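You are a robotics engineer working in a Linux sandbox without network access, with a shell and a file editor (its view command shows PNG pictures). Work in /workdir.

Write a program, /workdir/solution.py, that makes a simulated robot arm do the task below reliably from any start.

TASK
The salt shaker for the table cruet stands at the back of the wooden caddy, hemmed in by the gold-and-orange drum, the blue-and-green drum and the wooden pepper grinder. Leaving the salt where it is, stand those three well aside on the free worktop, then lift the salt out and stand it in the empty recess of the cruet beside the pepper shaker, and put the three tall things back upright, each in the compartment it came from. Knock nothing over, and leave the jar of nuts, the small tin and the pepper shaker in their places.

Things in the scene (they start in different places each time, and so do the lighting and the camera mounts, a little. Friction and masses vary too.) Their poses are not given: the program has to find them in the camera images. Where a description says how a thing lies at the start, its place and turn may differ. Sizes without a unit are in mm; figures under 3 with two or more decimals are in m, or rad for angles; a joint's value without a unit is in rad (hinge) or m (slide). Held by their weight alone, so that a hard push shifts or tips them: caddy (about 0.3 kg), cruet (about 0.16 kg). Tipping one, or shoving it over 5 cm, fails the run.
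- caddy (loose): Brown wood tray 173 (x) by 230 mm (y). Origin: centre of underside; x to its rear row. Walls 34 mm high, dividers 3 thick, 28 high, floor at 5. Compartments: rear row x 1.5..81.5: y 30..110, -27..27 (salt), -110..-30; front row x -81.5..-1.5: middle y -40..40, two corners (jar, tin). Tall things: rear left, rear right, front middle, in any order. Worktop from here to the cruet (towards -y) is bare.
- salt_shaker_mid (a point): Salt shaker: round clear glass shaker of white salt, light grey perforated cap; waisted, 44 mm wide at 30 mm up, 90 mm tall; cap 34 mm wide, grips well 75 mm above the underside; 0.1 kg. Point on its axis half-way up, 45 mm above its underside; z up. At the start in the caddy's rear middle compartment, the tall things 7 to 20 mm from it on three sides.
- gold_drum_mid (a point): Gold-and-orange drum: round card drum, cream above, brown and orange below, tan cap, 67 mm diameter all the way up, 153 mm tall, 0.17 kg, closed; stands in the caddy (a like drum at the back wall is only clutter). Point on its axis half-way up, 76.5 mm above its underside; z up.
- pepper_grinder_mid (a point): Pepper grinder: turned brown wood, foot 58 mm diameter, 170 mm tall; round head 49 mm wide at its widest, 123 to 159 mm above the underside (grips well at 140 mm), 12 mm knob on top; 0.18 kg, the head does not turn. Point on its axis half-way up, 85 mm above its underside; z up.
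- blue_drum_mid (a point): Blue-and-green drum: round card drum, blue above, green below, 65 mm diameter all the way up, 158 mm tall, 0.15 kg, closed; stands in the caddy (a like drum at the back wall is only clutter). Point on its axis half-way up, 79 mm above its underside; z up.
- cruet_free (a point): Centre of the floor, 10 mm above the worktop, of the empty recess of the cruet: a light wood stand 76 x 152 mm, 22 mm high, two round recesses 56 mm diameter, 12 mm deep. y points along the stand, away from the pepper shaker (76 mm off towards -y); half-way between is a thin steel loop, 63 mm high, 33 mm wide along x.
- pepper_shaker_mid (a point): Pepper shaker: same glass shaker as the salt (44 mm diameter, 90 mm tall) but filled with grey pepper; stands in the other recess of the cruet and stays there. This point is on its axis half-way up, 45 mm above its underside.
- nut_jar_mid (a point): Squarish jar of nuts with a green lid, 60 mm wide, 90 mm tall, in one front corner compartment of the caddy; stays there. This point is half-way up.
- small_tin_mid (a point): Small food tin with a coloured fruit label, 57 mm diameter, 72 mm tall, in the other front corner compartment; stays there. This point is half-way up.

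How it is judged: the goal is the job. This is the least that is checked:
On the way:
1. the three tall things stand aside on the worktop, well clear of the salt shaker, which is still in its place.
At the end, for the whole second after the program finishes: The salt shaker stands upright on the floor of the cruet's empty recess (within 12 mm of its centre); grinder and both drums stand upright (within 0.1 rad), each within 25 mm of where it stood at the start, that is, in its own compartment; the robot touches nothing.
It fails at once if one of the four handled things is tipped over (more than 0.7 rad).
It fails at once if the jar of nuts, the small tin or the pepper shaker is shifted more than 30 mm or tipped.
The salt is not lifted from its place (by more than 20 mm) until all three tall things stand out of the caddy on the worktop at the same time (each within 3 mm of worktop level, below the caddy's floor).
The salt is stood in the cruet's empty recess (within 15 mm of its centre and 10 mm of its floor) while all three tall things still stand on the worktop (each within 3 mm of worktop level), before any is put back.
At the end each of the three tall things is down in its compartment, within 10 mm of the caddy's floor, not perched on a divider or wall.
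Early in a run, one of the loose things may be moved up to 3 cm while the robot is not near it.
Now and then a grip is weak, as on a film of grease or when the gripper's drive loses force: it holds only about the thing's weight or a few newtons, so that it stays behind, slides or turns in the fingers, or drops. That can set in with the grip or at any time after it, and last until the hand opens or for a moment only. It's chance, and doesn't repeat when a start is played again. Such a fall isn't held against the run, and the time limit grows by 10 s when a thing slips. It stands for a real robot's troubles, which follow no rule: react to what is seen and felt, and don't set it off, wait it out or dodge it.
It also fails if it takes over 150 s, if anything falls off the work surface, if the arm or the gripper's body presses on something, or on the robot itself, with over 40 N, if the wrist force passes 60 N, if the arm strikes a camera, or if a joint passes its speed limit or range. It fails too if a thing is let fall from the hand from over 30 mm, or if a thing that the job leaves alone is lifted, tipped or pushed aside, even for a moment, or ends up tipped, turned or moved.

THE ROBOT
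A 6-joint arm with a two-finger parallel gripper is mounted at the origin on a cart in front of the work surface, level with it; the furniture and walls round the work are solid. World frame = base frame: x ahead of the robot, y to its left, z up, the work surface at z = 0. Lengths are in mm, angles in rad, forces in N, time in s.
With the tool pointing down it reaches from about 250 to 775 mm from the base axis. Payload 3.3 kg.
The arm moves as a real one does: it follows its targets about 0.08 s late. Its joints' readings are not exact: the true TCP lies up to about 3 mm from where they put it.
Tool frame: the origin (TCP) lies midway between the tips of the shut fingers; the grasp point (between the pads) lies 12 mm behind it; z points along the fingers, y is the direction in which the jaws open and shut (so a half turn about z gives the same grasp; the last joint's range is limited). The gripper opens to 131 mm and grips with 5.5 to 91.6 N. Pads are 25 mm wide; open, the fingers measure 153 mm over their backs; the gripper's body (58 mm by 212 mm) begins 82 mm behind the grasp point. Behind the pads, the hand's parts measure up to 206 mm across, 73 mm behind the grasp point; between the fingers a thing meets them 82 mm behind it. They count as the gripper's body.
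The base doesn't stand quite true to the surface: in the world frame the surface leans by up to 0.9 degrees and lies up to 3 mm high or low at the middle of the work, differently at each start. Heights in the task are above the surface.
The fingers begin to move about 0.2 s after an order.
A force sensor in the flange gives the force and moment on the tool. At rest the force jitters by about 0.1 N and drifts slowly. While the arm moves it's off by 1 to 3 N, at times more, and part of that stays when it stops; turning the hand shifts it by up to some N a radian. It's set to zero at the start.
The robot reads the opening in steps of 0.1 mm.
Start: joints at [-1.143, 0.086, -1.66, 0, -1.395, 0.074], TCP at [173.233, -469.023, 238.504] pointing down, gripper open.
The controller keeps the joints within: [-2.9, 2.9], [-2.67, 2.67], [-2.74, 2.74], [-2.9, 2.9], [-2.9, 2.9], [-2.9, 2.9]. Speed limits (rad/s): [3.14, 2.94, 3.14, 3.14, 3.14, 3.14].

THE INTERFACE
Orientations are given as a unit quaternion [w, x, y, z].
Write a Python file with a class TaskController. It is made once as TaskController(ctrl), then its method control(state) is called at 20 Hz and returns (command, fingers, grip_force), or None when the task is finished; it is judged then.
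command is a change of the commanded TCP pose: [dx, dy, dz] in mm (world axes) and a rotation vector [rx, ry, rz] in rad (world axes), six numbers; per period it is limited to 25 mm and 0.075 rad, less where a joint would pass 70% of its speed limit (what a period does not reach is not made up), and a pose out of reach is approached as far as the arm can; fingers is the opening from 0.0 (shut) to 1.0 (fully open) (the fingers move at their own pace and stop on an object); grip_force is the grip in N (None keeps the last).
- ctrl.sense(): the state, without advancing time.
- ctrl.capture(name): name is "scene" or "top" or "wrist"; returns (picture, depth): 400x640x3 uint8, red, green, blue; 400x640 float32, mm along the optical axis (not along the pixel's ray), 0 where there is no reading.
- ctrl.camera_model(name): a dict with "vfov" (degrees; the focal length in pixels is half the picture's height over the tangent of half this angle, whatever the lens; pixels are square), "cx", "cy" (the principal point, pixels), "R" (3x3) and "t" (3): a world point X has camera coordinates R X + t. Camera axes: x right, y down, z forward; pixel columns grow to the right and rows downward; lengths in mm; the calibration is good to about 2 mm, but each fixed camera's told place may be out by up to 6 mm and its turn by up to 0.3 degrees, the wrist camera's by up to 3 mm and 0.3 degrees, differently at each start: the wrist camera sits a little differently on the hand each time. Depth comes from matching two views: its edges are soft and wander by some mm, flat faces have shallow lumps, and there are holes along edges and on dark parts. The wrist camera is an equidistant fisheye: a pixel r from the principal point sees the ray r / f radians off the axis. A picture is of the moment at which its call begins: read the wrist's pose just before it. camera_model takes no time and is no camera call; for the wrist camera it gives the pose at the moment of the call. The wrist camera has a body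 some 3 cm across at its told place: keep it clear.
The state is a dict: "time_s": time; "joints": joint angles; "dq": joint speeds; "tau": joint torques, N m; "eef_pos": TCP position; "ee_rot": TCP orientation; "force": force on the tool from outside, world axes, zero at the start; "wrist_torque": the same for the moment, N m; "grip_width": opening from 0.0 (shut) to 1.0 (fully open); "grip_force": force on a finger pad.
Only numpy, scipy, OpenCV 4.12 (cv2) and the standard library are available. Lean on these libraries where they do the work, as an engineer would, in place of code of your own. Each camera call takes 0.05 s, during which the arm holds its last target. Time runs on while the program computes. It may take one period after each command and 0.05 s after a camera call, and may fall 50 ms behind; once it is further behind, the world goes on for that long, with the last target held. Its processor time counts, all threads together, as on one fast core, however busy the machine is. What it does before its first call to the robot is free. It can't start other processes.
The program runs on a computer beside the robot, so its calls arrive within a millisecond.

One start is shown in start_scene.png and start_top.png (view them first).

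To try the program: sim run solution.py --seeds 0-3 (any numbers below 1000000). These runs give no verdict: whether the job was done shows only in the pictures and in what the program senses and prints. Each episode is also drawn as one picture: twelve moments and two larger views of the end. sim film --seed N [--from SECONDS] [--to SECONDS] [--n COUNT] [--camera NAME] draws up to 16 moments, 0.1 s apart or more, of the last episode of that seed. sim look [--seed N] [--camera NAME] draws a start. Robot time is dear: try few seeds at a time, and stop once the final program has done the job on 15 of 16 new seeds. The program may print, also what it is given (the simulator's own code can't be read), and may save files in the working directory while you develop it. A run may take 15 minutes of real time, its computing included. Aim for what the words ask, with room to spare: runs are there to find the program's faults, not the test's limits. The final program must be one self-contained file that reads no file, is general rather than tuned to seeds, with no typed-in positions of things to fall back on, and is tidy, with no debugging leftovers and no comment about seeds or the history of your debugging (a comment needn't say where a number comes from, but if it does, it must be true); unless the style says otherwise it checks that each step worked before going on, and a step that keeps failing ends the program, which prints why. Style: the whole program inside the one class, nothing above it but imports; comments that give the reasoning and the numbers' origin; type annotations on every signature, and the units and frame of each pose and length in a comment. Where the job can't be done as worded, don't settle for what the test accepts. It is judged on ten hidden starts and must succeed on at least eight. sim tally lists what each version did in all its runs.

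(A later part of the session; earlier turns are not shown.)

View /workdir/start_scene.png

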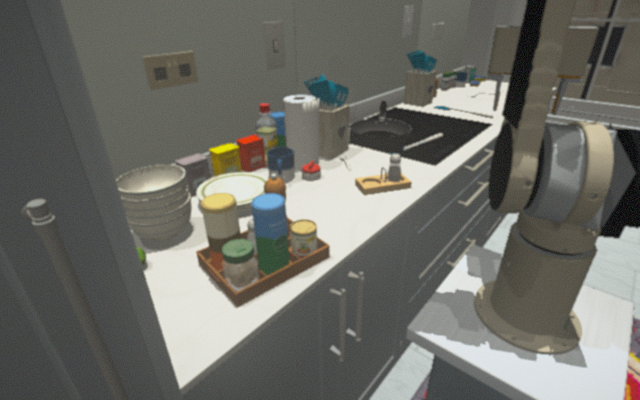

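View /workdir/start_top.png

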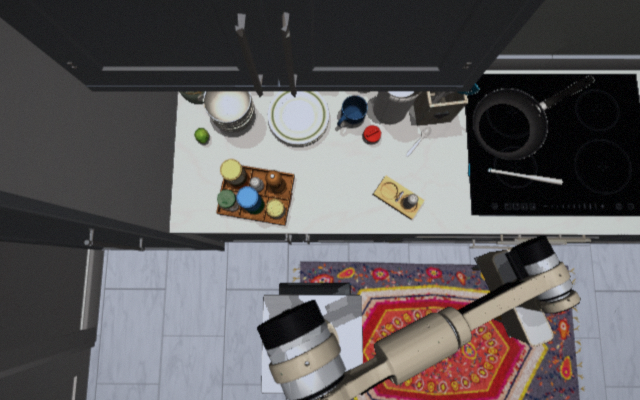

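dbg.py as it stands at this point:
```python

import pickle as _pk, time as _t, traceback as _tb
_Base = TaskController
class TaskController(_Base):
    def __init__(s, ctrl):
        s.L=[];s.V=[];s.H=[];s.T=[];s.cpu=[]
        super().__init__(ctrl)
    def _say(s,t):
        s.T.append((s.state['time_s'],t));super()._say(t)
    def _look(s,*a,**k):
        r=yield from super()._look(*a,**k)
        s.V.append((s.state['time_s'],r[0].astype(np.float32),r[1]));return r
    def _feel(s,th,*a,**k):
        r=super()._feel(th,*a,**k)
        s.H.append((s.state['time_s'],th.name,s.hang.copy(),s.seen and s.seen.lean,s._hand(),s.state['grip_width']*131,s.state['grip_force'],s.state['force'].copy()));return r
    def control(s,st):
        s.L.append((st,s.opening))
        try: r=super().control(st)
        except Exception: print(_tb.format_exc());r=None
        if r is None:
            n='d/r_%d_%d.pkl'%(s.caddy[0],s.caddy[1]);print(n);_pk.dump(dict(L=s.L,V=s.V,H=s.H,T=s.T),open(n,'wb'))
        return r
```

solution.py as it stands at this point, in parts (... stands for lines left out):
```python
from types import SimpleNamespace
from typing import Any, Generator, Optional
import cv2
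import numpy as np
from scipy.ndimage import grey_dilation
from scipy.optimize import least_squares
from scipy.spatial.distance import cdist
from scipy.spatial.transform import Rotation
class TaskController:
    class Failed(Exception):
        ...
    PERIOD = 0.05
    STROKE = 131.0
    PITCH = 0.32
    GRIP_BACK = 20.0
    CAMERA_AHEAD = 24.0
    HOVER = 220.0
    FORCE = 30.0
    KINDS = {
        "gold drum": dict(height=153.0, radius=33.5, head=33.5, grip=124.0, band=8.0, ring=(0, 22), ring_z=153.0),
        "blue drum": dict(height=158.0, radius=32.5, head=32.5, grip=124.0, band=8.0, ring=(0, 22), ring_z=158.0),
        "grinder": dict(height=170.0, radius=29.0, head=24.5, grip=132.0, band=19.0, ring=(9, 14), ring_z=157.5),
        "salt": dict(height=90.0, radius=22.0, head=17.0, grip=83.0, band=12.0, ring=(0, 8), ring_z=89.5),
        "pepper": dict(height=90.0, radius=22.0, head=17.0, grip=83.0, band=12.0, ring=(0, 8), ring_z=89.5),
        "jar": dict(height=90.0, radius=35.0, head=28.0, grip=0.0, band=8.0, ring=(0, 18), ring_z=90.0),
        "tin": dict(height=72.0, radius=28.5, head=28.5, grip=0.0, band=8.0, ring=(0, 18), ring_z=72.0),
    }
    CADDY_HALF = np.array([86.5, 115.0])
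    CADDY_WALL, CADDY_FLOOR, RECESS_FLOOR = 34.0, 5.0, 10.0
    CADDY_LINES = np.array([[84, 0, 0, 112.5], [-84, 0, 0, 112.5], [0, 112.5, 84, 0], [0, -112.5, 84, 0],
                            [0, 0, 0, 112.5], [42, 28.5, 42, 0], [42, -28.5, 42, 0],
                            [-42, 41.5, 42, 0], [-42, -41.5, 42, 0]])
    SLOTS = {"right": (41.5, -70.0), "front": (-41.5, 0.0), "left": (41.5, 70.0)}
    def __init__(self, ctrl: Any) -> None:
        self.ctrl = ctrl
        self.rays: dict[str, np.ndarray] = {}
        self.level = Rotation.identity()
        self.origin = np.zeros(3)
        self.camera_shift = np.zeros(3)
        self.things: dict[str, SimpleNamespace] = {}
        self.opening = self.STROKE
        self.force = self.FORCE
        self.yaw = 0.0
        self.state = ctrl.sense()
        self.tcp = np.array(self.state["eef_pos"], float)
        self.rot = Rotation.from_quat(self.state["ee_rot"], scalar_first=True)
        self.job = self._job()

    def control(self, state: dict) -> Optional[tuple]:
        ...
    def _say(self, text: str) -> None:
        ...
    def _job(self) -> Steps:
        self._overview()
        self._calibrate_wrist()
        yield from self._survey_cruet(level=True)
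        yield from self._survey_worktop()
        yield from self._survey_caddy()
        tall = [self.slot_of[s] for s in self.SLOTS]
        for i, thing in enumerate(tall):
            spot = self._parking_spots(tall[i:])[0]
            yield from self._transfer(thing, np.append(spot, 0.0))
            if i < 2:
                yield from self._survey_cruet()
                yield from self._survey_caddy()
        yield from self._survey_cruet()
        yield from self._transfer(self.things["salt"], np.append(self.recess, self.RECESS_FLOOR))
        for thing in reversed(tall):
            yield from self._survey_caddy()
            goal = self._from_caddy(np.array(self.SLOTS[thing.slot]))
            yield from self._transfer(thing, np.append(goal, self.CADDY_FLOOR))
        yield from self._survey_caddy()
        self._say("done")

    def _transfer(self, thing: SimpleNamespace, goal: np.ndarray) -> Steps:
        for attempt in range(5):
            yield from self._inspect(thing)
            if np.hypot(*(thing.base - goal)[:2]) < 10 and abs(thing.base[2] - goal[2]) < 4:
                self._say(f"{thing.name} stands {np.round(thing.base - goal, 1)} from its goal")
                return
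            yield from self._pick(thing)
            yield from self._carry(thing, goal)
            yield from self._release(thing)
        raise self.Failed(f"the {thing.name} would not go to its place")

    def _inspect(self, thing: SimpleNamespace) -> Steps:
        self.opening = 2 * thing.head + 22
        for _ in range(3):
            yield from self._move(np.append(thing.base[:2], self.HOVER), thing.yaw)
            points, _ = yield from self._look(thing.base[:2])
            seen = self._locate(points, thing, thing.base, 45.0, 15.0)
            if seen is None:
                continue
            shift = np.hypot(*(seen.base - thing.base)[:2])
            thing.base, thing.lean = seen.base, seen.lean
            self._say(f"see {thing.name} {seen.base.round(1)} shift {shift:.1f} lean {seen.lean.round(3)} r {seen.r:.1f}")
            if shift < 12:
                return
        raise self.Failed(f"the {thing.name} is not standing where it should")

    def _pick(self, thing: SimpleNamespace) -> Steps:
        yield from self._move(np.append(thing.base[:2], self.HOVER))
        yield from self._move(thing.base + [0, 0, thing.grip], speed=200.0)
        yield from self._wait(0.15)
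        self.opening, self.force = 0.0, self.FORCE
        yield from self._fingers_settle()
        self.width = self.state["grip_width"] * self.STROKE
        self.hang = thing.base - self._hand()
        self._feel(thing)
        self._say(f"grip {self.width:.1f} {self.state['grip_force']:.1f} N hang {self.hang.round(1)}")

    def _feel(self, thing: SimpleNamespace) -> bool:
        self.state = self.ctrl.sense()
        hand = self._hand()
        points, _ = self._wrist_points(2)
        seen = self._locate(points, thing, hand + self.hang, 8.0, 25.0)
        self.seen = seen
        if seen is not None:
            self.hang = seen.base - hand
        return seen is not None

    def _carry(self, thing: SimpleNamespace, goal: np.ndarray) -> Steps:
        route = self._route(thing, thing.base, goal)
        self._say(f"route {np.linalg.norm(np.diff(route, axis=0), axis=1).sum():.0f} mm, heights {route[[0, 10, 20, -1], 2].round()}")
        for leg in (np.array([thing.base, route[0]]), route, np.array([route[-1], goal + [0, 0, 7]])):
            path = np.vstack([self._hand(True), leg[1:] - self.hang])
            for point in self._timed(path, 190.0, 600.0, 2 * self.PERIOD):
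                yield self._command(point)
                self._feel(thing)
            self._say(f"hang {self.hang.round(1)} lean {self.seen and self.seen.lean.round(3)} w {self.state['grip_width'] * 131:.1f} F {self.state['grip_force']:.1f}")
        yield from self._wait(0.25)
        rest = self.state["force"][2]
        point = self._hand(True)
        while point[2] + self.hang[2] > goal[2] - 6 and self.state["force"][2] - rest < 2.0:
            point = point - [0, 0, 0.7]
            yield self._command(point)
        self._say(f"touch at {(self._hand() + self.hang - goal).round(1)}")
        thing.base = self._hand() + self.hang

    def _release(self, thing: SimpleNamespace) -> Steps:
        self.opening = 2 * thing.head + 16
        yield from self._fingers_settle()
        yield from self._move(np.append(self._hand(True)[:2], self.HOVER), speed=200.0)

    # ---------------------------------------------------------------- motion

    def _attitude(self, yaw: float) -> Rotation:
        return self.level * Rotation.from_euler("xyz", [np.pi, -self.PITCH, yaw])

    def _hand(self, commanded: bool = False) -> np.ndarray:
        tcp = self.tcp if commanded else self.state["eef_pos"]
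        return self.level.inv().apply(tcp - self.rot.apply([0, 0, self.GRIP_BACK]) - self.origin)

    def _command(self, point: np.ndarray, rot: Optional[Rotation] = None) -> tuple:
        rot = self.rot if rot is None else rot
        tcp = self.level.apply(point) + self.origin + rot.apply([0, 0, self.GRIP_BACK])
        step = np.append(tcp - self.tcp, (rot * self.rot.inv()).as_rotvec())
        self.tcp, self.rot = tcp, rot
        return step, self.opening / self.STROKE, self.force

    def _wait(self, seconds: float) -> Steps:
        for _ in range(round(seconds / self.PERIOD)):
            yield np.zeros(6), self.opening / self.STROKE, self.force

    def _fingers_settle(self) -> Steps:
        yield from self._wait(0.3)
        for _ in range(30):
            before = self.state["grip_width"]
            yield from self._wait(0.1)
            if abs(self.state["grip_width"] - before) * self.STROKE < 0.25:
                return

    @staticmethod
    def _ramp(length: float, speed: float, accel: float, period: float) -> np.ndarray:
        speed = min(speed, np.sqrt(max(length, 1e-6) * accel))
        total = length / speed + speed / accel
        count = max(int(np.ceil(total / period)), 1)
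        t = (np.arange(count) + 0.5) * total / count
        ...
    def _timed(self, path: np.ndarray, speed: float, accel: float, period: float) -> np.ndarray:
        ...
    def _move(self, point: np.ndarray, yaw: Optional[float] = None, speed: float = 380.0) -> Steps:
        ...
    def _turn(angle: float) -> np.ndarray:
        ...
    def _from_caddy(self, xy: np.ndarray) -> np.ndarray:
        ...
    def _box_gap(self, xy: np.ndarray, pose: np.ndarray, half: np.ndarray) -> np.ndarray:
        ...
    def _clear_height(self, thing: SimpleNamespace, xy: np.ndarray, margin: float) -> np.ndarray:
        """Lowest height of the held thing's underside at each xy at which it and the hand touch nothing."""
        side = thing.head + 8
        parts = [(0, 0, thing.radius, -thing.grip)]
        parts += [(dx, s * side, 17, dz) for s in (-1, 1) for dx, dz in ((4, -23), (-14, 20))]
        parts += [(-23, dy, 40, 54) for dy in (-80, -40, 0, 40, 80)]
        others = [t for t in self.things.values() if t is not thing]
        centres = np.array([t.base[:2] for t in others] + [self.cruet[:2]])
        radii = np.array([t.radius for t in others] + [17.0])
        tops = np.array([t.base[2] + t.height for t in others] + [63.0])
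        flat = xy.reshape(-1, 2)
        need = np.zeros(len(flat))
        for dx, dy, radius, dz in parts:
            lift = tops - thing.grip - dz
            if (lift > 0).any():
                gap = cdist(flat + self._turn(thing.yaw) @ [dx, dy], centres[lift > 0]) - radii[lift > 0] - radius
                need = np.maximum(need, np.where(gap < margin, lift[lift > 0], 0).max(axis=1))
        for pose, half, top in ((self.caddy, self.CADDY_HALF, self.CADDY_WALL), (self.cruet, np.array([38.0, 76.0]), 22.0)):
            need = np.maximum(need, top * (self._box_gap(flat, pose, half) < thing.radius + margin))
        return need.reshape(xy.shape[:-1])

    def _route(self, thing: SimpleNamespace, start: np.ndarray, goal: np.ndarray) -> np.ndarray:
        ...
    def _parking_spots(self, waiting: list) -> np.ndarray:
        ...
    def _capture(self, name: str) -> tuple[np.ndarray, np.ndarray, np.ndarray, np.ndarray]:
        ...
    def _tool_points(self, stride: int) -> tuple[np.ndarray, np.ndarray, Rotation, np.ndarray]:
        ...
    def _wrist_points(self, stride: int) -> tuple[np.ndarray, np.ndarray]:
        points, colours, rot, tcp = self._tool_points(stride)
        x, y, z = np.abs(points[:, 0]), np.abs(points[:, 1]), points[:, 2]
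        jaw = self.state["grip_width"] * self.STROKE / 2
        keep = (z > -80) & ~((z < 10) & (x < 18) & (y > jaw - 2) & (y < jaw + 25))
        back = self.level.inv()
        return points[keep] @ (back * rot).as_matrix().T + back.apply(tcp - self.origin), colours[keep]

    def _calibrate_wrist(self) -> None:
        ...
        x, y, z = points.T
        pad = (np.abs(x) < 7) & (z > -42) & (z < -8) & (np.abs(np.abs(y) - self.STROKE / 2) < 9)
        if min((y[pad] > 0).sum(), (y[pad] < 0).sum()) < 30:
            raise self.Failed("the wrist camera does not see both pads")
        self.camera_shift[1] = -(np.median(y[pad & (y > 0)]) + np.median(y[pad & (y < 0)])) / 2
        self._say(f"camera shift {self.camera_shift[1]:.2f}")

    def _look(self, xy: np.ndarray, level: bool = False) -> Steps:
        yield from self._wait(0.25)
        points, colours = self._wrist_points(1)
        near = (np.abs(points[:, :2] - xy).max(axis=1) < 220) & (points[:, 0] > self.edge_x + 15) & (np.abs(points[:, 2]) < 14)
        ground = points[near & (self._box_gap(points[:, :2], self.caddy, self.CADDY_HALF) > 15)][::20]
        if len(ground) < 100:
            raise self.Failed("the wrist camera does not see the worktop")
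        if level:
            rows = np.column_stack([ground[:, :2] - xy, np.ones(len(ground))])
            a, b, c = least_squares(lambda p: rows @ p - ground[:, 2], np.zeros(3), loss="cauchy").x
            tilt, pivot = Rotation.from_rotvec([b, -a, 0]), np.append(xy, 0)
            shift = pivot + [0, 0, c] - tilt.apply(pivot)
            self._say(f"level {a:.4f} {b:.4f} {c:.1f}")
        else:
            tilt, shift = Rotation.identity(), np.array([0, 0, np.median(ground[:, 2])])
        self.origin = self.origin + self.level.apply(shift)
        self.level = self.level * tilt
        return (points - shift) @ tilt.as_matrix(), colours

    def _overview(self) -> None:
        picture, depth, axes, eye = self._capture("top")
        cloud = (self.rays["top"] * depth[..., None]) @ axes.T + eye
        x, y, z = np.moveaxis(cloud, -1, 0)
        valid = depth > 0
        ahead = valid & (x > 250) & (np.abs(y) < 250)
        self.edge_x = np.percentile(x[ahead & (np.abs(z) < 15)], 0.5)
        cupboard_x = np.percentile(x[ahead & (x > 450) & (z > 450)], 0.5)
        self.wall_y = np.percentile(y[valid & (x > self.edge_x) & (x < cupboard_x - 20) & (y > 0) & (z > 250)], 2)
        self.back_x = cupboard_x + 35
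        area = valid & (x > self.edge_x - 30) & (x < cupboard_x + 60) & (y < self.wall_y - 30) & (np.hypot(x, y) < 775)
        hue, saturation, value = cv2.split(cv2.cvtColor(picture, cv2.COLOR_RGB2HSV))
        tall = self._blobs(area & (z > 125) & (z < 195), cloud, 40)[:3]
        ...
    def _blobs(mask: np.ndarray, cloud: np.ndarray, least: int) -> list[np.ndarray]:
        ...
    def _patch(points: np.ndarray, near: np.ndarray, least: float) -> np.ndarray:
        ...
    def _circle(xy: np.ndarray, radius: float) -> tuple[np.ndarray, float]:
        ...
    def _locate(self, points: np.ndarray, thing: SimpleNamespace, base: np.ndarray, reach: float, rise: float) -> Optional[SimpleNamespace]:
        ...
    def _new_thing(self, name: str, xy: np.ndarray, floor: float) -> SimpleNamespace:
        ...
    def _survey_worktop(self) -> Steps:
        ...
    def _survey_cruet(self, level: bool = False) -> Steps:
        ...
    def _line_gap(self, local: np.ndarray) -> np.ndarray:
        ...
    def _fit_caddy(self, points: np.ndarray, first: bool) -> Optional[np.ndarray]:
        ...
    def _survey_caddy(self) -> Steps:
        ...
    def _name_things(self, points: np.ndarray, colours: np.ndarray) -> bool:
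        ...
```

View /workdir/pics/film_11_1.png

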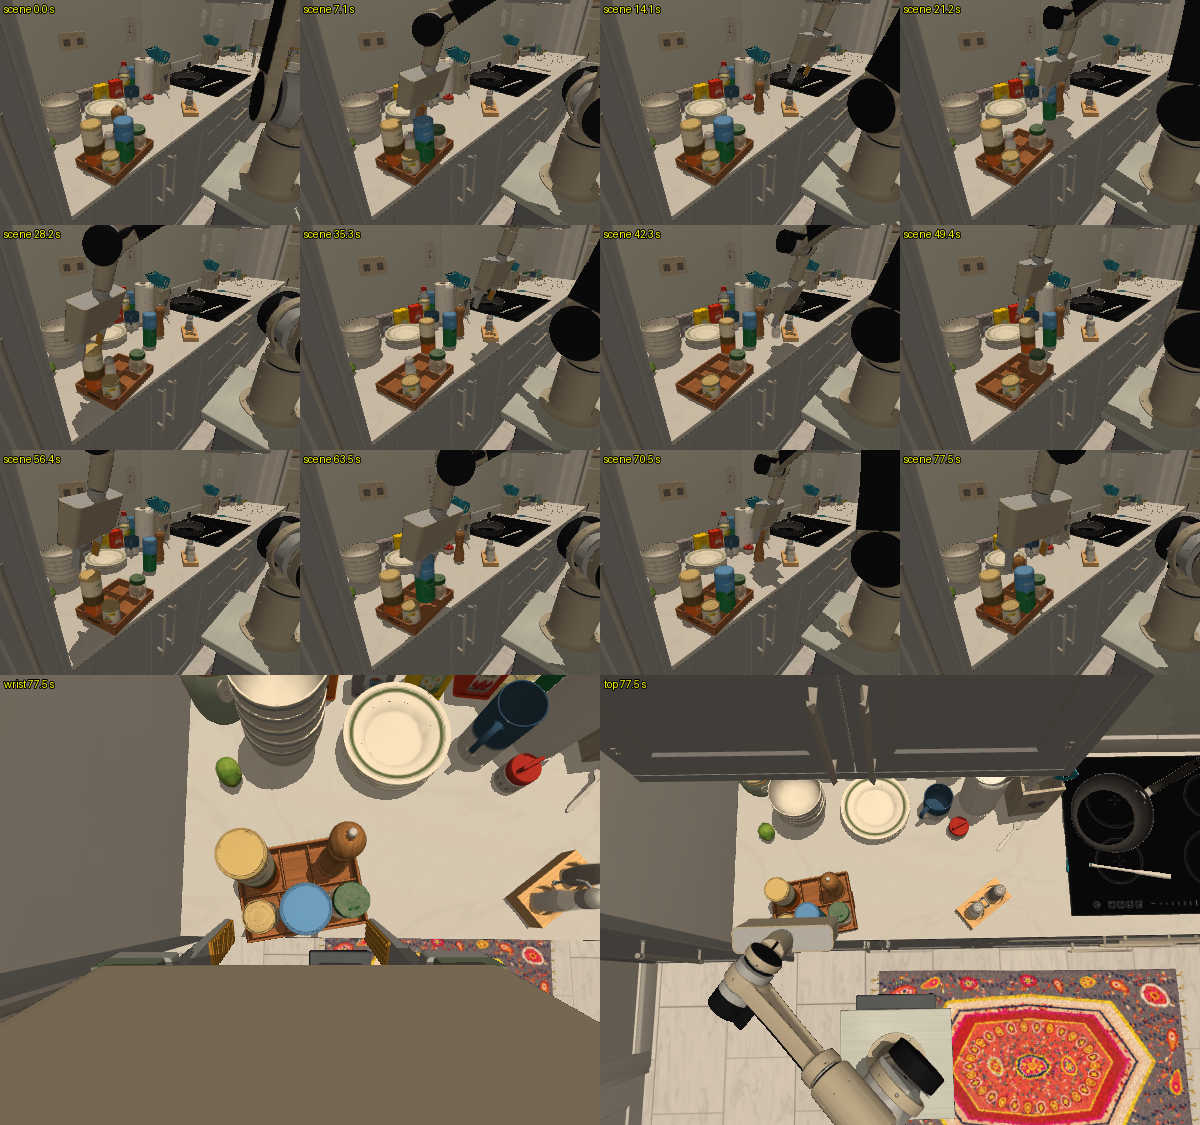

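```bash
cd /workdir; rm -f d/r_*; cat > ed.py <<'E'
import re
def sub(src,name,new):
    m=re.search(r'(    @staticmethod\n)?    def %s\(.*?(?=\n    def |\n    @static|\n    # ---|\Z)'%name,src,re.S)
    assert m,name
    return src[:m.start()]+new.strip('\n')+'\n'+src[m.end():]
def rep(src,a,b):
    assert src.count(a)==1,(a,src.count(a));return src.replace(a,b)
E
cat > e1.py <<'E'
from ed import *
s=open('solution.py').read()
s=rep(s,"        self.camera_shift = np.zeros(3)\n","        self.camera_shift = np.zeros(3)\n        self.soundings: list[np.ndarray] = []\n        self.ground = np.zeros(3)\n")
s=rep(s,'''        yield from self._survey_cruet()
        yield from self._transfer(self.things["salt"]''','''        yield from self._transfer(self.things["salt"]''')
s=rep(s,'''            if i < 2:
                yield from self._survey_cruet()
                yield from self._survey_caddy()
''','''            yield from self._survey_cruet()
            yield from self._survey_caddy()
''')
s=sub(s,'_transfer','''
    def _transfer(self, thing: SimpleNamespace, goal: np.ndarray) -> Steps:
        for attempt in range(6):
            yield from self._inspect(thing)
            if np.hypot(*(thing.base - goal)[:2]) < (10 if goal[2] > 0 else 14) and abs(thing.base[2] - goal[2]) < 4:
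                self._say(f"{thing.name} stands {np.round(thing.base - goal, 1)} from its goal")
                return
            if (yield from self._pick(thing)):
                yield from self._carry(thing, goal)
            yield from self._release(thing)
        raise self.Failed(f"the {thing.name} would not go to its place")
''')
s=sub(s,'_pick','''
    def _pick(self, thing: SimpleNamespace) -> Steps:
        yield from self._move(np.append(thing.base[:2], self.HOVER))
        yield from self._move(thing.base + [0, 0, thing.grip], speed=200.0)
        yield from self._wait(0.15)
        self.opening, self.force = 0.0, self.FORCE
        yield from self._fingers_settle()
        self.hang = thing.base - self._hand()
        self.slipped = self.lost = False
        self.first_hang = self.hang
        self.width = self.state["grip_width"] * self.STROKE
        self._feel(thing)
        self.first_hang = self.hang
        self._say(f"grip {self.width:.1f} {self.state['grip_force']:.1f} N hang {self.hang.round(1)}")
        return abs(self.width - 2 * thing.head) < 6 and self.state["grip_force"] > self.FORCE / 2
''')
s=sub(s,'_feel','''
    def _feel(self, thing: SimpleNamespace) -> None:
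        points, _ = self._wrist_points(2)
        hand = self._hand()
        seen = self._locate(points, thing, hand + self.hang - [0, 0, 12], 10.0, 22.0)
        self.seen = seen
        if seen is not None:
            change = seen.base - hand - self.hang
            if "drum" in thing.name:
                change[:2] -= seen.lean * thing.height
            self.hang = self.hang + change * [0.4, 0.4, 1.0]
        width = self.state["grip_width"] * self.STROKE
        self.lost = width < self.width - 12 or self.first_hang[2] - self.hang[2] > thing.height - thing.grip + 20
        if not self.slipped and (self.lost or abs(self.hang[2] - self.first_hang[2]) > 3 or np.hypot(*(self.hang - self.first_hang)[:2]) > 6
                                 or abs(width - self.width) > 2.5 or self.state["grip_force"] < self.FORCE / 3):
            self.slipped = True
            self._say(f"SLIP {thing.name} hang {self.hang.round(1)} w {width:.1f} F {self.state['grip_force']:.1f}")
''')
s=sub(s,'_carry','''
    def _carry(self, thing: SimpleNamespace, goal: np.ndarray) -> Steps:
        start = thing.base.copy()
        route = self._route(thing, start, goal)
        self._say(f"route {np.linalg.norm(np.diff(route, axis=0), axis=1).sum():.0f} mm, heights {route[[0, 10, 20, -1], 2].round()}")
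        self.load, self.pace = self._hand(True) + self.hang, 0.0
        landing = start
        yield from self._follow(thing, route[:1], True)
        if not self.slipped:
            landing = goal
            yield from self._follow(thing, route[1:], True)
            if self.slipped and not self.lost:
                here = np.argmin(np.linalg.norm(route - self.load, axis=1))
                free = self._clear_height(thing, route[:, :2], 10.0) == 0
                free[[0, -1]] = True
                ends = np.flatnonzero(free)
                end = ends[np.argmin(np.abs(ends - here - 2))]
                landing = start if end == 0 else goal if end == len(route) - 1 else np.append(route[end, :2], 0.0)
                self.pace *= end > here
                self._say(f"landing from {here} at {end}")
                yield from self._follow(thing, route[here + 1:end + 1] if end > here else route[end:here + 1][::-1], False)
        self.pace = 0.0
        yield from self._follow(thing, [landing + [0, 0, 5]], False)
        if not self.lost:
            yield from self._touch_down(landing[2])
        self._say(f"touch at {(self._hand() + self.hang - landing).round(1)} hang {self.hang.round(1)} lost {self.lost}")
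        thing.base = np.append((self._hand() + self.hang)[:2], landing[2] if not self.lost else 0.0)

    def _follow(self, thing: SimpleNamespace, path: np.ndarray, until_slip: bool) -> Steps:
        path = np.vstack([self.load, path])
        along = np.append(0, np.cumsum(np.linalg.norm(np.diff(path, axis=0), axis=1)))
        done, period, accel = 0.0, 2 * self.PERIOD, 600.0
        while done < along[-1] and not self.lost and not (until_slip and self.slipped):
            braking = np.sqrt(2 * accel * (along[-1] - done) + (accel * period / 2) ** 2) - accel * period / 2
            self.pace = min(self.pace + accel * period, 190.0, max(braking, 15.0))
            done += self.pace * period
            self.load = np.array([np.interp(done, along, axis) for axis in path.T])
            yield self._command(self.load - self.hang)
            self._feel(thing)

    def _touch_down(self, floor: float) -> Steps:
        yield from self._wait(0.15)
        readings = []
        for _ in range(3):
            yield from self._wait(self.PERIOD)
            readings.append(self.state["force"][2])
        point = self._hand(True)
        while point[2] + self.hang[2] > floor - 5 and self.state["force"][2] - np.mean(readings) < 2.0:
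            point = point - [0, 0, 0.5]
            yield self._command(point)
        yield self._command(point + [0, 0, 0.8])
''')
s=sub(s,'_timed','')
s=sub(s,'_hand','''
    def _ground_at(self, xy: np.ndarray) -> np.ndarray:
        return np.array([0, 0, self.ground @ [xy[0], xy[1], 1]])

    def _hand(self, commanded: bool = False) -> np.ndarray:
        tcp = self.tcp if commanded else self.state["eef_pos"]
        point = self.level.inv().apply(tcp - self.rot.apply([0, 0, self.GRIP_BACK]) - self.origin)
        return point - self._ground_at(point)
''')
s=sub(s,'_command','''
    def _command(self, point: np.ndarray, rot: Optional[Rotation] = None) -> tuple:
        rot = self.rot if rot is None else rot
        step = self.level.apply(point + self._ground_at(point)) + self.origin + rot.apply([0, 0, self.GRIP_BACK]) - self.tcp
        step *= 24.0 / max(np.linalg.norm(step), 24.0)
        turn = (rot * self.rot.inv()).as_rotvec()
        self.tcp, self.rot = self.tcp + step, rot
        return np.append(step, turn), self.opening / self.STROKE, self.force
''')
s=rep(s,"back.apply(tcp - self.origin), colours[keep]","back.apply(tcp - self.origin) - self._ground_at(self._hand()), colours[keep]")
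s=sub(s,'_look','''
    def _look(self, xy: np.ndarray, level: bool = False) -> Steps:
        yield from self._wait(0.25)
        points, colours = self._wrist_points(1)
        near = (np.abs(points[:, :2] - xy).max(axis=1) < 220) & (points[:, 0] > self.edge_x + 15) & (np.abs(points[:, 2]) < 14)
        ground = points[near][::20]
        ground = ground[self._box_gap(ground[:, :2], self.caddy, self.CADDY_HALF) > 15]
        if len(ground) < 100:
            raise self.Failed("the wrist camera does not see the worktop")
        if level:
            rows = np.column_stack([ground[:, :2] - xy, np.ones(len(ground))])
            a, b, c = least_squares(lambda p: rows @ p - ground[:, 2], np.zeros(3), loss="cauchy").x
            tilt, pivot = Rotation.from_rotvec([b, -a, 0]), np.append(xy, 0)
            shift = pivot + [0, 0, c] - tilt.apply(pivot)
            self._say(f"level {a:.4f} {b:.4f} {c:.1f}")
            self.origin, self.level = self.origin + self.level.apply(shift), self.level * tilt
            return (points - shift) @ tilt.as_matrix(), colours
        height, hand = np.median(ground[:, 2]), self._hand()
        self.soundings.append(np.append(hand[:2], height + self._ground_at(hand)[2]))
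        table = np.array(self.soundings)
        mean = table.mean(axis=0)
        spread = table - mean
        slope = np.linalg.solve(spread[:, :2].T @ spread[:, :2] + 50.0 ** 2 * np.eye(2), spread[:, :2].T @ spread[:, 2])
        self.ground = np.append(slope, mean[2] - slope @ mean[:2])
        self.resid = height
        return points - [0, 0, height], colours
''')
s=rep(s,'''        centres = np.array([t.base[:2] for t in others] + [self.cruet[:2]])
        radii = np.array([t.radius for t in others] + [17.0])
        tops = np.array([t.base[2] + t.height for t in others] + [63.0])
''','''        loop = [self.cruet[:2] + x * self._turn(self.cruet[2])[:, 0] for x in (-13, 0, 13)]
        centres = np.array([t.base[:2] for t in others] + loop)
        radii = np.array([t.radius for t in others] + [4.0] * 3)
        tops = np.array([t.base[2] + t.height for t in others] + [63.0] * 3)
''')
s=rep(s,"shift {shift:.1f} lean","shift {shift:.1f} dz {self.resid:.1f} lean")
open('solution.py','w').write(s)
E
python3 e1.py
python3 - <<'E'
s=open('/workdir/dbg.py').read()
s=s.replace("s.V.append((s.state['time_s'],r[0].astype(np.float32),r[1]));return r","k=(r[0][:,2]>-10)&(abs(r[0][:,:2]-a[0]).max(1)<170);s.V=s.V[-5:]+[(s.state['time_s'],r[0][k].astype(np.float32),r[1][k])];return r")
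s=s.replace("s.L=[];","np.set_printoptions(suppress=True);s.L=[];")
open('/workdir/dbg.py','w').write(s)
E
cat solution.py dbg.py > dev.py; time sim run dev.py --seeds 2-5 > o.txt; grep -v "caddy \[\|route\|cruet \[\|corner" o.txt
```

```text
seed 2: ran (75.57 s, 0.27 s of it while the program computed)
  peaks (forces smoothed over 0.04 s; joint_speed as a share of its limit): {'wrist_N': 11.21, 'joint_speed': 0.55}
  printed:
       0.1 s  camera shift 0.28
       2.0 s  level 0.0042 0.0154 -2.6
       3.2 s  level -0.0027 -0.0003 -1.7
       3.2 s  back 598
       4.5 s  right: grinder top 162.9 [ 36.9 -63.2] z 3.9 r 22.6
       4.5 s  front: gold drum top 157.5 [-35.    0.3] z 4.3 r 32.1
       4.5 s  left: blue drum top 162.2 [39.2 64.5] z 4.0 r 31.7
       4.5 s  salt: salt top 92.7 [27.3 -2.7] z 3.4 r 15.4
       4.5 s  spots [[417.0, -83.0], [577.0, -99.0], [577.0, 13.0]] cost 221
       5.6 s  see grinder [464.3 106.6   3.7] shift 3.0 dz 1.0 lean [ 0.019 -0.011] r 22.2
       7.1 s  grip 47.4 29.8 N hang [  -0.2   -0.  -132.8]
      10.4 s  touch at [ 0.6 -0.1 -1.3] hang [   0.4    0.1 -133. ] lost False
      12.0 s  see grinder [576.6 -98.   -1.5] shift 1.6 dz 0.6 lean [ 0.008 -0.015] r 22.9
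      12.0 s  grinder stands [-0.8  0.6 -1.5] from its goal
      15.0 s  spots [[417.0, -82.0], [577.0, 14.0]] cost 146
      15.8 s  see gold drum [401.2 182.2   4.2] shift 0.6 dz 0.2 lean [ 0.002 -0.   ] r 32.2
      17.2 s  grip 66.2 30.0 N hang [   0.4    0.1 -125.1]
      21.2 s  touch at [ 1.3 -0.5 -1.7] hang [   0.9   -0.5 -125.1] lost False
      22.8 s  see gold drum [417.4 -81.6  -1.1] shift 1.6 dz -0.3 lean [-0.  0.] r 31.9
      22.8 s  gold drum stands [ 0.   0.5 -1.1] from its goal
      25.7 s  spots [[577.0, 14.0]] cost 115
      26.8 s  see blue drum [486.8 233.8   4.2] shift 2.3 dz 0.5 lean [0.001 0.002] r 31.0
      28.2 s  grip 64.2 30.0 N hang [   0.    -0.  -124.3]
      31.7 s  touch at [ 0.4  0.  -1.3] hang [   0.3   -0.4 -124.3] lost False
      33.3 s  see blue drum [576.8  14.6  -1.1] shift 1.2 dz 0.1 lean [0.001 0.001] r 30.9
      33.3 s  blue drum stands [-0.6  0.8 -1.1] from its goal
      37.4 s  see salt [464.9 169.9   3.5] shift 4.0 dz 0.0 lean [0.091 0.029] r 14.4
      39.1 s  grip 32.7 30.0 N hang [ -0.    0.2 -83.1]
      43.7 s  touch at [ 0.6 -0.2 -2.4] hang [  0.1   0.2 -83.3] lost False
      45.4 s  see salt [ 509.3 -251.     8.2] shift 1.2 dz -0.1 lean [-0.002 -0.015] r 15.3
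      45.4 s  salt stands [-0.5 -0.6 -1.8] from its goal
      48.6 s  see blue drum [577.2  14.5  -1.1] shift 0.4 dz 0.1 lean [-0.001 -0.002] r 31.0
      50.0 s  grip 64.2 30.0 N hang [   0.3    0.1 -124.7]
      53.6 s  touch at [ 0.6  0.1 -0.8] hang [   0.3    0.1 -124.7] lost False
      55.2 s  see blue drum [488.4 236.9   4.2] shift 0.5 dz 0.3 lean [0.001 0.001] r 31.1
      55.2 s  blue drum stands [ 0.3  0.4 -0.8] from its goal
      57.5 s  see gold drum [417.4 -81.7  -1.1] shift 0.1 dz -0.1 lean [ 0.    -0.002] r 32.0
      59.0 s  grip 66.2 30.0 N hang [  -0.8    0.1 -125.4]
      62.8 s  touch at [ 0.7 -0.3 -1. ] hang [  -0.1   -0.5 -125.4] lost False
      64.4 s  see gold drum [394.6 184.5   4.2] shift 1.7 dz 0.1 lean [0.006 0.003] r 31.9
      64.4 s  gold drum stands [-0.2  1.1 -0.8] from its goal
      66.8 s  see grinder [576.5 -98.6  -1.5] shift 0.6 dz -0.4 lean [ 0.029 -0.01 ] r 22.6
      68.2 s  grip 47.4 30.0 N hang [  -0.5    0.1 -134.3]
      71.7 s  touch at [ 0.5  0.1 -1.7] hang [  -0.     0.2 -134.2] lost False
      73.2 s  see grinder [462.2 100.1   3.7] shift 1.7 dz -0.1 lean [ 0.026 -0.004] r 22.6
      73.2 s  grinder stands [-1.   0.6 -1.3] from its goal
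      74.1 s  done
    d/r_435_175.pkl
seed 3: ran (79.28 s, 0.23 s of it while the program computed)
  peaks (forces smoothed over 0.04 s; joint_speed as a share of its limit): {'wrist_N': 10.16, 'joint_speed': 0.59}
  printed:
       0.1 s  camera shift 0.63
       2.0 s  level 0.0155 0.0122 -0.6
       3.4 s  level -0.0025 0.0007 -2.9
       3.4 s  back 596
       4.8 s  right: gold drum top 157.7 [ 40.1 -64.4] z 4.5 r 32.8
       4.8 s  front: blue drum top 162.9 [-37.8   1.5] z 4.6 r 31.1
       4.8 s  left: grinder top 162.6 [37.7 61.1] z 3.9 r 21.8
       4.8 s  salt: salt top 93.1 [26.2 -2.1] z 3.7 r 14.9
       4.8 s  spots [[575.0, -7.0], [575.0, -231.0], [543.0, -119.0]] cost 61
       5.9 s  see gold drum [473.9 107.4   4.4] shift 1.4 dz 1.4 lean [0.003 0.001] r 32.0
       7.3 s  grip 66.2 29.9 N hang [  -0.5   -0.5 -125.2]
      11.2 s  touch at [ 0.2 -0.2  1.4] hang [   0.2   -1.  -125.3] lost False
      12.8 s  see gold drum [ 574.3 -229.8   -0.9] shift 2.0 dz 2.4 lean [-0.002 -0.002] r 31.9
      12.8 s  gold drum stands [-0.7  1.5 -0.9] from its goal
      15.8 s  spots [[575.0, -7.0], [543.0, -119.0]] cost 39
      16.5 s  see blue drum [393.3 170.7   4.6] shift 1.1 dz 0.1 lean [0.001 0.003] r 31.2
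      17.9 s  grip 63.9 30.0 N hang [   0.5   -0.1 -124.5]
      22.1 s  touch at [ 0.4 -0.2 -0.9] hang [   1.1   -0.9 -124.5] lost False
      23.8 s  see blue drum [ 541.6 -117.2   -0.9] shift 2.6 dz 0.0 lean [0.    0.002] r 31.1
      23.8 s  blue drum stands [-1.4  1.6 -0.9] from its goal
      27.0 s  spots [[575.0, -7.0]] cost 11
      28.0 s  see grinder [469.5 236.4   4.3] shift 4.7 dz 0.5 lean [0.006 0.035] r 22.7
      29.4 s  grip 47.3 29.8 N hang [  -0.     0.1 -132.1]
      33.1 s  touch at [ 0.7 -0.3 -1.2] hang [   0.6    0.4 -132.3] lost False
      34.7 s  see grinder [574.1  -6.5  -1.1] shift 2.0 dz 0.1 lean [-0.009  0.043] r 22.7
      34.7 s  grinder stands [-1.   0.7 -1.1] from its goal
      39.1 s  see salt [460.  169.4   3.8] shift 3.6 dz 0.1 lean [ 0.045 -0.012] r 15.3
      40.9 s  grip 32.5 30.0 N hang [  0.3  -0.  -83. ]
      45.8 s  touch at [ 0.5 -0.7 -2. ] hang [  0.4   0.5 -83. ] lost False
      47.6 s  see salt [ 482.6 -335.8    8.2] shift 1.3 dz 0.1 lean [-0.012 -0.02 ] r 15.4
      47.6 s  salt stands [-0.6 -1.3 -1.8] from its goal
      51.0 s  see grinder [574.3  -8.1  -1.1] shift 1.7 dz 0.1 lean [0.011 0.004] r 22.8
      52.4 s  grip 47.3 29.9 N hang [   0.9    0.5 -132.4]
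      56.1 s  touch at [ 0.8  0.1 -0.5] hang [   1.4    0.7 -132.3] lost False
      57.6 s  see grinder [469.8 241.7   4.3] shift 1.4 dz 0.4 lean [0.013 0.027] r 22.8
      57.6 s  grinder stands [-0.5  0.5 -0.7] from its goal
      60.2 s  see blue drum [ 541.8 -117.4   -0.8] shift 0.2 dz -0.2 lean [-0.001  0.   ] r 31.2
      61.6 s  grip 63.9 30.0 N hang [  -0.1    0.5 -125.9]
      65.7 s  touch at [ 0.6 -0.1 -0.5] hang [   0.2    0.  -125.9] lost False
      67.2 s  see blue drum [388.7 171.    4.6] shift 1.8 dz 0.1 lean [0.006 0.001] r 31.2
      67.2 s  blue drum stands [-0.5  1.4 -0.4] from its goal
      69.8 s  see gold drum [ 574.  -230.    -0.9] shift 0.4 dz -0.2 lean [ 0.001 -0.002] r 32.1
      71.2 s  grip 66.1 30.0 N hang [   0.3    0.7 -125.8]
      75.2 s  touch at [ 0.9  0.1 -0.7] hang [   0.6    0.1 -125.8] lost False
      76.8 s  see gold drum [473.1 103.2   4.4] shift 1.9 dz -0.0 lean [0.001 0.002] r 32.1
      76.8 s  gold drum stands [-0.1  1.7 -0.6] from its goal
      77.8 s  done
    d/r_430_169.pkl
seed 4: ran (73.65 s, 0.2 s of it while the program computed)
  peaks (forces smoothed over 0.04 s; joint_speed as a share of its limit): {'wrist_N': 11.89, 'joint_speed': 0.67}
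  printed:
       0.1 s  camera shift 0.98
       2.0 s  level -0.0095 0.0041 -0.4
       3.2 s  level -0.0021 -0.0009 -1.7
       3.2 s  back 601
       4.4 s  right: blue drum top 163.5 [ 40.6 -63.3] z 5.2 r 31.6
       4.4 s  front: gold drum top 158.5 [-35.    2.2] z 5.2 r 32.3
       4.4 s  left: grinder top 163.1 [41.6 61.3] z 4.6 r 21.4
       4.4 s  salt: salt top 93.3 [28.9 -2.5] z 4.0 r 15.7
       4.4 s  spots [[440.0, 1.0], [408.0, -111.0], [584.0, -15.0]] cost 192
       5.5 s  see blue drum [544.9 113.9   5.1] shift 0.9 dz 1.1 lean [ 0. -0.] r 31.3
       6.9 s  grip 64.3 30.0 N hang [  -0.6   -0.4 -125.2]
      10.3 s  touch at [ 1.  -0.5  1.1] hang [   0.    -0.6 -125.2] lost False
      11.9 s  see blue drum [ 407.9 -110.4   -0.1] shift 1.7 dz 0.8 lean [-0.001 -0.001] r 31.0
      11.9 s  blue drum stands [-0.3  0.6 -0.1] from its goal
      14.4 s  spots [[440.0, 1.0], [584.0, -15.0]] cost 145
      15.2 s  see gold drum [484.9 195.2   5.2] shift 1.2 dz 0.1 lean [0.004 0.003] r 32.2
      16.7 s  grip 65.4 30.0 N hang [   0.9    0.2 -124.2]
      20.5 s  touch at [ 0.7 -0.3  0.2] hang [   1.8   -0.3 -124.2] lost False
      22.1 s  see gold drum [584.  -14.4  -0. ] shift 1.7 dz -0.1 lean [-0.005  0.002] r 32.3
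      22.1 s  gold drum stands [-0.3  1.1 -0. ] from its goal
      24.8 s  spots [[440.0, 1.0]] cost 10
      25.8 s  see grinder [576.6 239.    4.9] shift 4.2 dz 0.3 lean [ 0.001 -0.014] r 22.9
      27.3 s  grip 47.4 29.8 N hang [   0.6    0.3 -131.6]
      31.3 s  touch at [ 0.5 -0.4  0.1] hang [   1.6    0.4 -131.6] lost False
      32.9 s  see grinder [439.9   0.1  -0.4] shift 0.8 dz 0.1 lean [0.036 0.004] r 22.7
      32.9 s  grinder stands [-0.3 -0.4 -0.4] from its goal
      36.5 s  see salt [549.  176.8   4.1] shift 2.7 dz 0.0 lean [0.019 0.029] r 14.6
      38.2 s  grip 32.8 29.5 N hang [  0.3   0.1 -82.3]
      42.3 s  touch at [ 0.9 -0.7 -0.8] hang [  0.9  -0.2 -82.3] lost False
      44.1 s  see salt [ 527.8 -183.4    8.9] shift 1.0 dz -0.1 lean [ 0.014 -0.049] r 15.2
      44.1 s  salt stands [-0.  -0.3 -1.1] from its goal
      46.9 s  see grinder [438.9   0.   -0.2] shift 1.0 dz 0.0 lean [-0.   -0.01] r 22.8
      48.4 s  grip 47.4 29.9 N hang [   0.4    0.2 -131.4]
      52.2 s  touch at [1.  0.1 0.5] hang [   1.4    0.2 -131.5] lost False
      53.7 s  see grinder [574.5 244.1   5. ] shift 1.6 dz 0.2 lean [-0.003 -0.004] r 23.1
      53.7 s  grinder stands [-0.6 -0.1  0. ] from its goal
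      56.0 s  see gold drum [584.1 -14.5  -0. ] shift 0.2 dz -0.2 lean [-0.001 -0.002] r 32.1
      57.4 s  grip 65.4 30.0 N hang [  -0.5    0.2 -125.3]
      60.8 s  touch at [ 1.1 -0.2  0.6] hang [   0.2   -0.2 -125.3] lost False
      62.4 s  see gold drum [478.5 197.2   5.2] shift 1.9 dz 0.0 lean [0.002 0.002] r 32.4
      62.4 s  gold drum stands [-0.1  1.3  0.2] from its goal
      64.7 s  see blue drum [ 407.8 -110.3   -0.1] shift 0.1 dz -0.1 lean [-0.003 -0.001] r 31.4
      66.1 s  grip 64.2 30.0 N hang [   0.1   -0.2 -124.2]
      69.7 s  touch at [0.5 0.2 0.4] hang [  -0.1   -0.6 -124.2] lost False
      71.3 s  see blue drum [543.  110.1   5.1] shift 1.6 dz -0.1 lean [-0.     0.001] r 31.1
      71.3 s  blue drum stands [0.1 1.8 0.1] from its goal
      72.2 s  done
    d/r_518_185.pkl
seed 5: ran (77.16 s, 0.21 s of it while the program computed)
  peaks (forces smoothed over 0.04 s; joint_speed as a share of its limit): {'wrist_N': 15.16, 'joint_speed': 0.7}
  printed:
       0.1 s  camera shift 0.20
       2.0 s  level 0.0015 0.0198 -5.5
       3.3 s  level -0.0029 -0.0002 -2.3
       3.3 s  back 602
       4.7 s  right: gold drum top 158.2 [ 40.7 -62.7] z 5.0 r 32.4
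       4.7 s  front: blue drum top 163.3 [-37.3   0.1] z 5.0 r 31.3
       4.7 s  left: grinder top 163.0 [35.9 67.1] z 4.4 r 21.3
       4.7 s  salt: salt top 93.2 [24.7 -2.9] z 3.8 r 15.0
       4.7 s  spots [[590.0, 40.0], [574.0, -88.0], [414.0, 40.0]] cost 49
       5.8 s  see gold drum [526.8 177.8   4.9] shift 1.7 dz 1.0 lean [0.002 0.   ] r 32.1
       7.2 s  grip 66.2 29.9 N hang [   0.    -0.5 -124. ]
      10.9 s  touch at [ 0.8 -0.4  1.4] hang [   0.2   -1.3 -124.1] lost False
      12.5 s  see gold drum [574.8 -86.8  -0.2] shift 1.4 dz 1.4 lean [ 0.002 -0.001] r 32.1
      12.5 s  gold drum stands [ 0.4  0.9 -0.2] from its goal
      15.6 s  spots [[590.0, 40.0], [414.0, 40.0]] cost 33
      16.3 s  see blue drum [450.7 243.9   5.1] shift 0.2 dz 0.1 lean [0.003 0.005] r 31.5
      17.7 s  grip 64.0 30.0 N hang [   0.7    0.4 -124.1]
      21.4 s  touch at [ 0.9 -0.8  0. ] hang [   0.9   -0.1 -124.1] lost False
      23.0 s  see blue drum [590.7  40.4  -0.1] shift 1.4 dz 0.0 lean [ 0.    -0.002] r 31.0
      23.0 s  blue drum stands [ 0.3  0.5 -0.1] from its goal
      26.4 s  spots [[414.0, 39.0]] cost 22
      27.4 s  see grinder [530.2 311.5   4.9] shift 5.5 dz 0.5 lean [0.011 0.004] r 22.8
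      28.9 s  grip 47.6 29.6 N hang [   0.4    0.5 -131.5]
      32.9 s  touch at [ 1.3 -0.4 -0.5] hang [   1.1    0.9 -131.6] lost False
      34.5 s  see grinder [414.4  39.2  -0.5] shift 1.3 dz -0.2 lean [0.016 0.011] r 22.5
      34.5 s  grinder stands [-0.  -0.3 -0.5] from its goal
      38.7 s  see salt [515.2 238.4   4. ] shift 3.3 dz 0.1 lean [0.028 0.014] r 15.1
      40.4 s  grip 32.8 29.5 N hang [ -0.2   0.2 -82.5]
      45.2 s  touch at [ 0.7 -0.7 -1.3] hang [  0.1   0.1 -82.5] lost False
      47.0 s  see salt [ 476.9 -240.6    8.6] shift 1.1 dz 0.0 lean [0.008 0.026] r 15.3
      47.0 s  salt stands [-0.3 -0.3 -1.4] from its goal
      50.0 s  see grinder [413.3  39.5  -0.4] shift 1.1 dz -0.2 lean [0.007 0.016] r 22.8
      51.5 s  grip 47.4 29.5 N hang [  -0.    -0.2 -132.1]
      55.4 s  touch at [1.4 1.2 0.3] hang [   0.3    0.8 -132.2] lost False
      57.0 s  see grinder [532.2 310.6   4.7] shift 1.7 dz 0.4 lean [0.009 0.031] r 22.9
      57.0 s  grinder stands [-0.3  1.5 -0.3] from its goal
      59.3 s  see blue drum [590.5  40.2  -0.2] shift 0.3 dz -0.2 lean [0.001 0.001] r 31.3
      60.7 s  grip 64.0 30.0 N hang [  -0.8   -0.4 -125.5]
      64.3 s  touch at [0.7 0.7 0.3] hang [  -0.1   -0.7 -125.5] lost False
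      65.9 s  see blue drum [446.2 246.1   5.1] shift 1.7 dz 0.0 lean [0.001 0.002] r 31.2
      65.9 s  blue drum stands [-0.2  2.2  0.1] from its goal
      68.1 s  see gold drum [574.3 -86.8  -0.2] shift 0.5 dz -0.2 lean [ 0.002 -0.001] r 32.2
      69.5 s  grip 66.2 30.0 N hang [  -0.4   -0.3 -125.3]
      73.1 s  touch at [0.9 0.7 0.1] hang [   0.    -0.5 -125.3] lost False
      74.7 s  see gold drum [525.5 171.4   4.9] shift 1.6 dz 0.0 lean [0.005 0.002] r 32.0
      74.7 s  gold drum stands [ 0.1  2.  -0.1] from its goal
      75.7 s  done
    d/r_487_241.pkl
seed 2 drawn, picture: /workdir/pics/film_15_2.png
seed 3 drawn, picture: /workdir/pics/film_15_3.png
seed 4 drawn, picture: /workdir/pics/film_15_4.png
seed 5 drawn, picture: /workdir/pics/film_15_5.png
4 run

real	7m26.562s
user	0m0.030s
sys	0m0.004s
```

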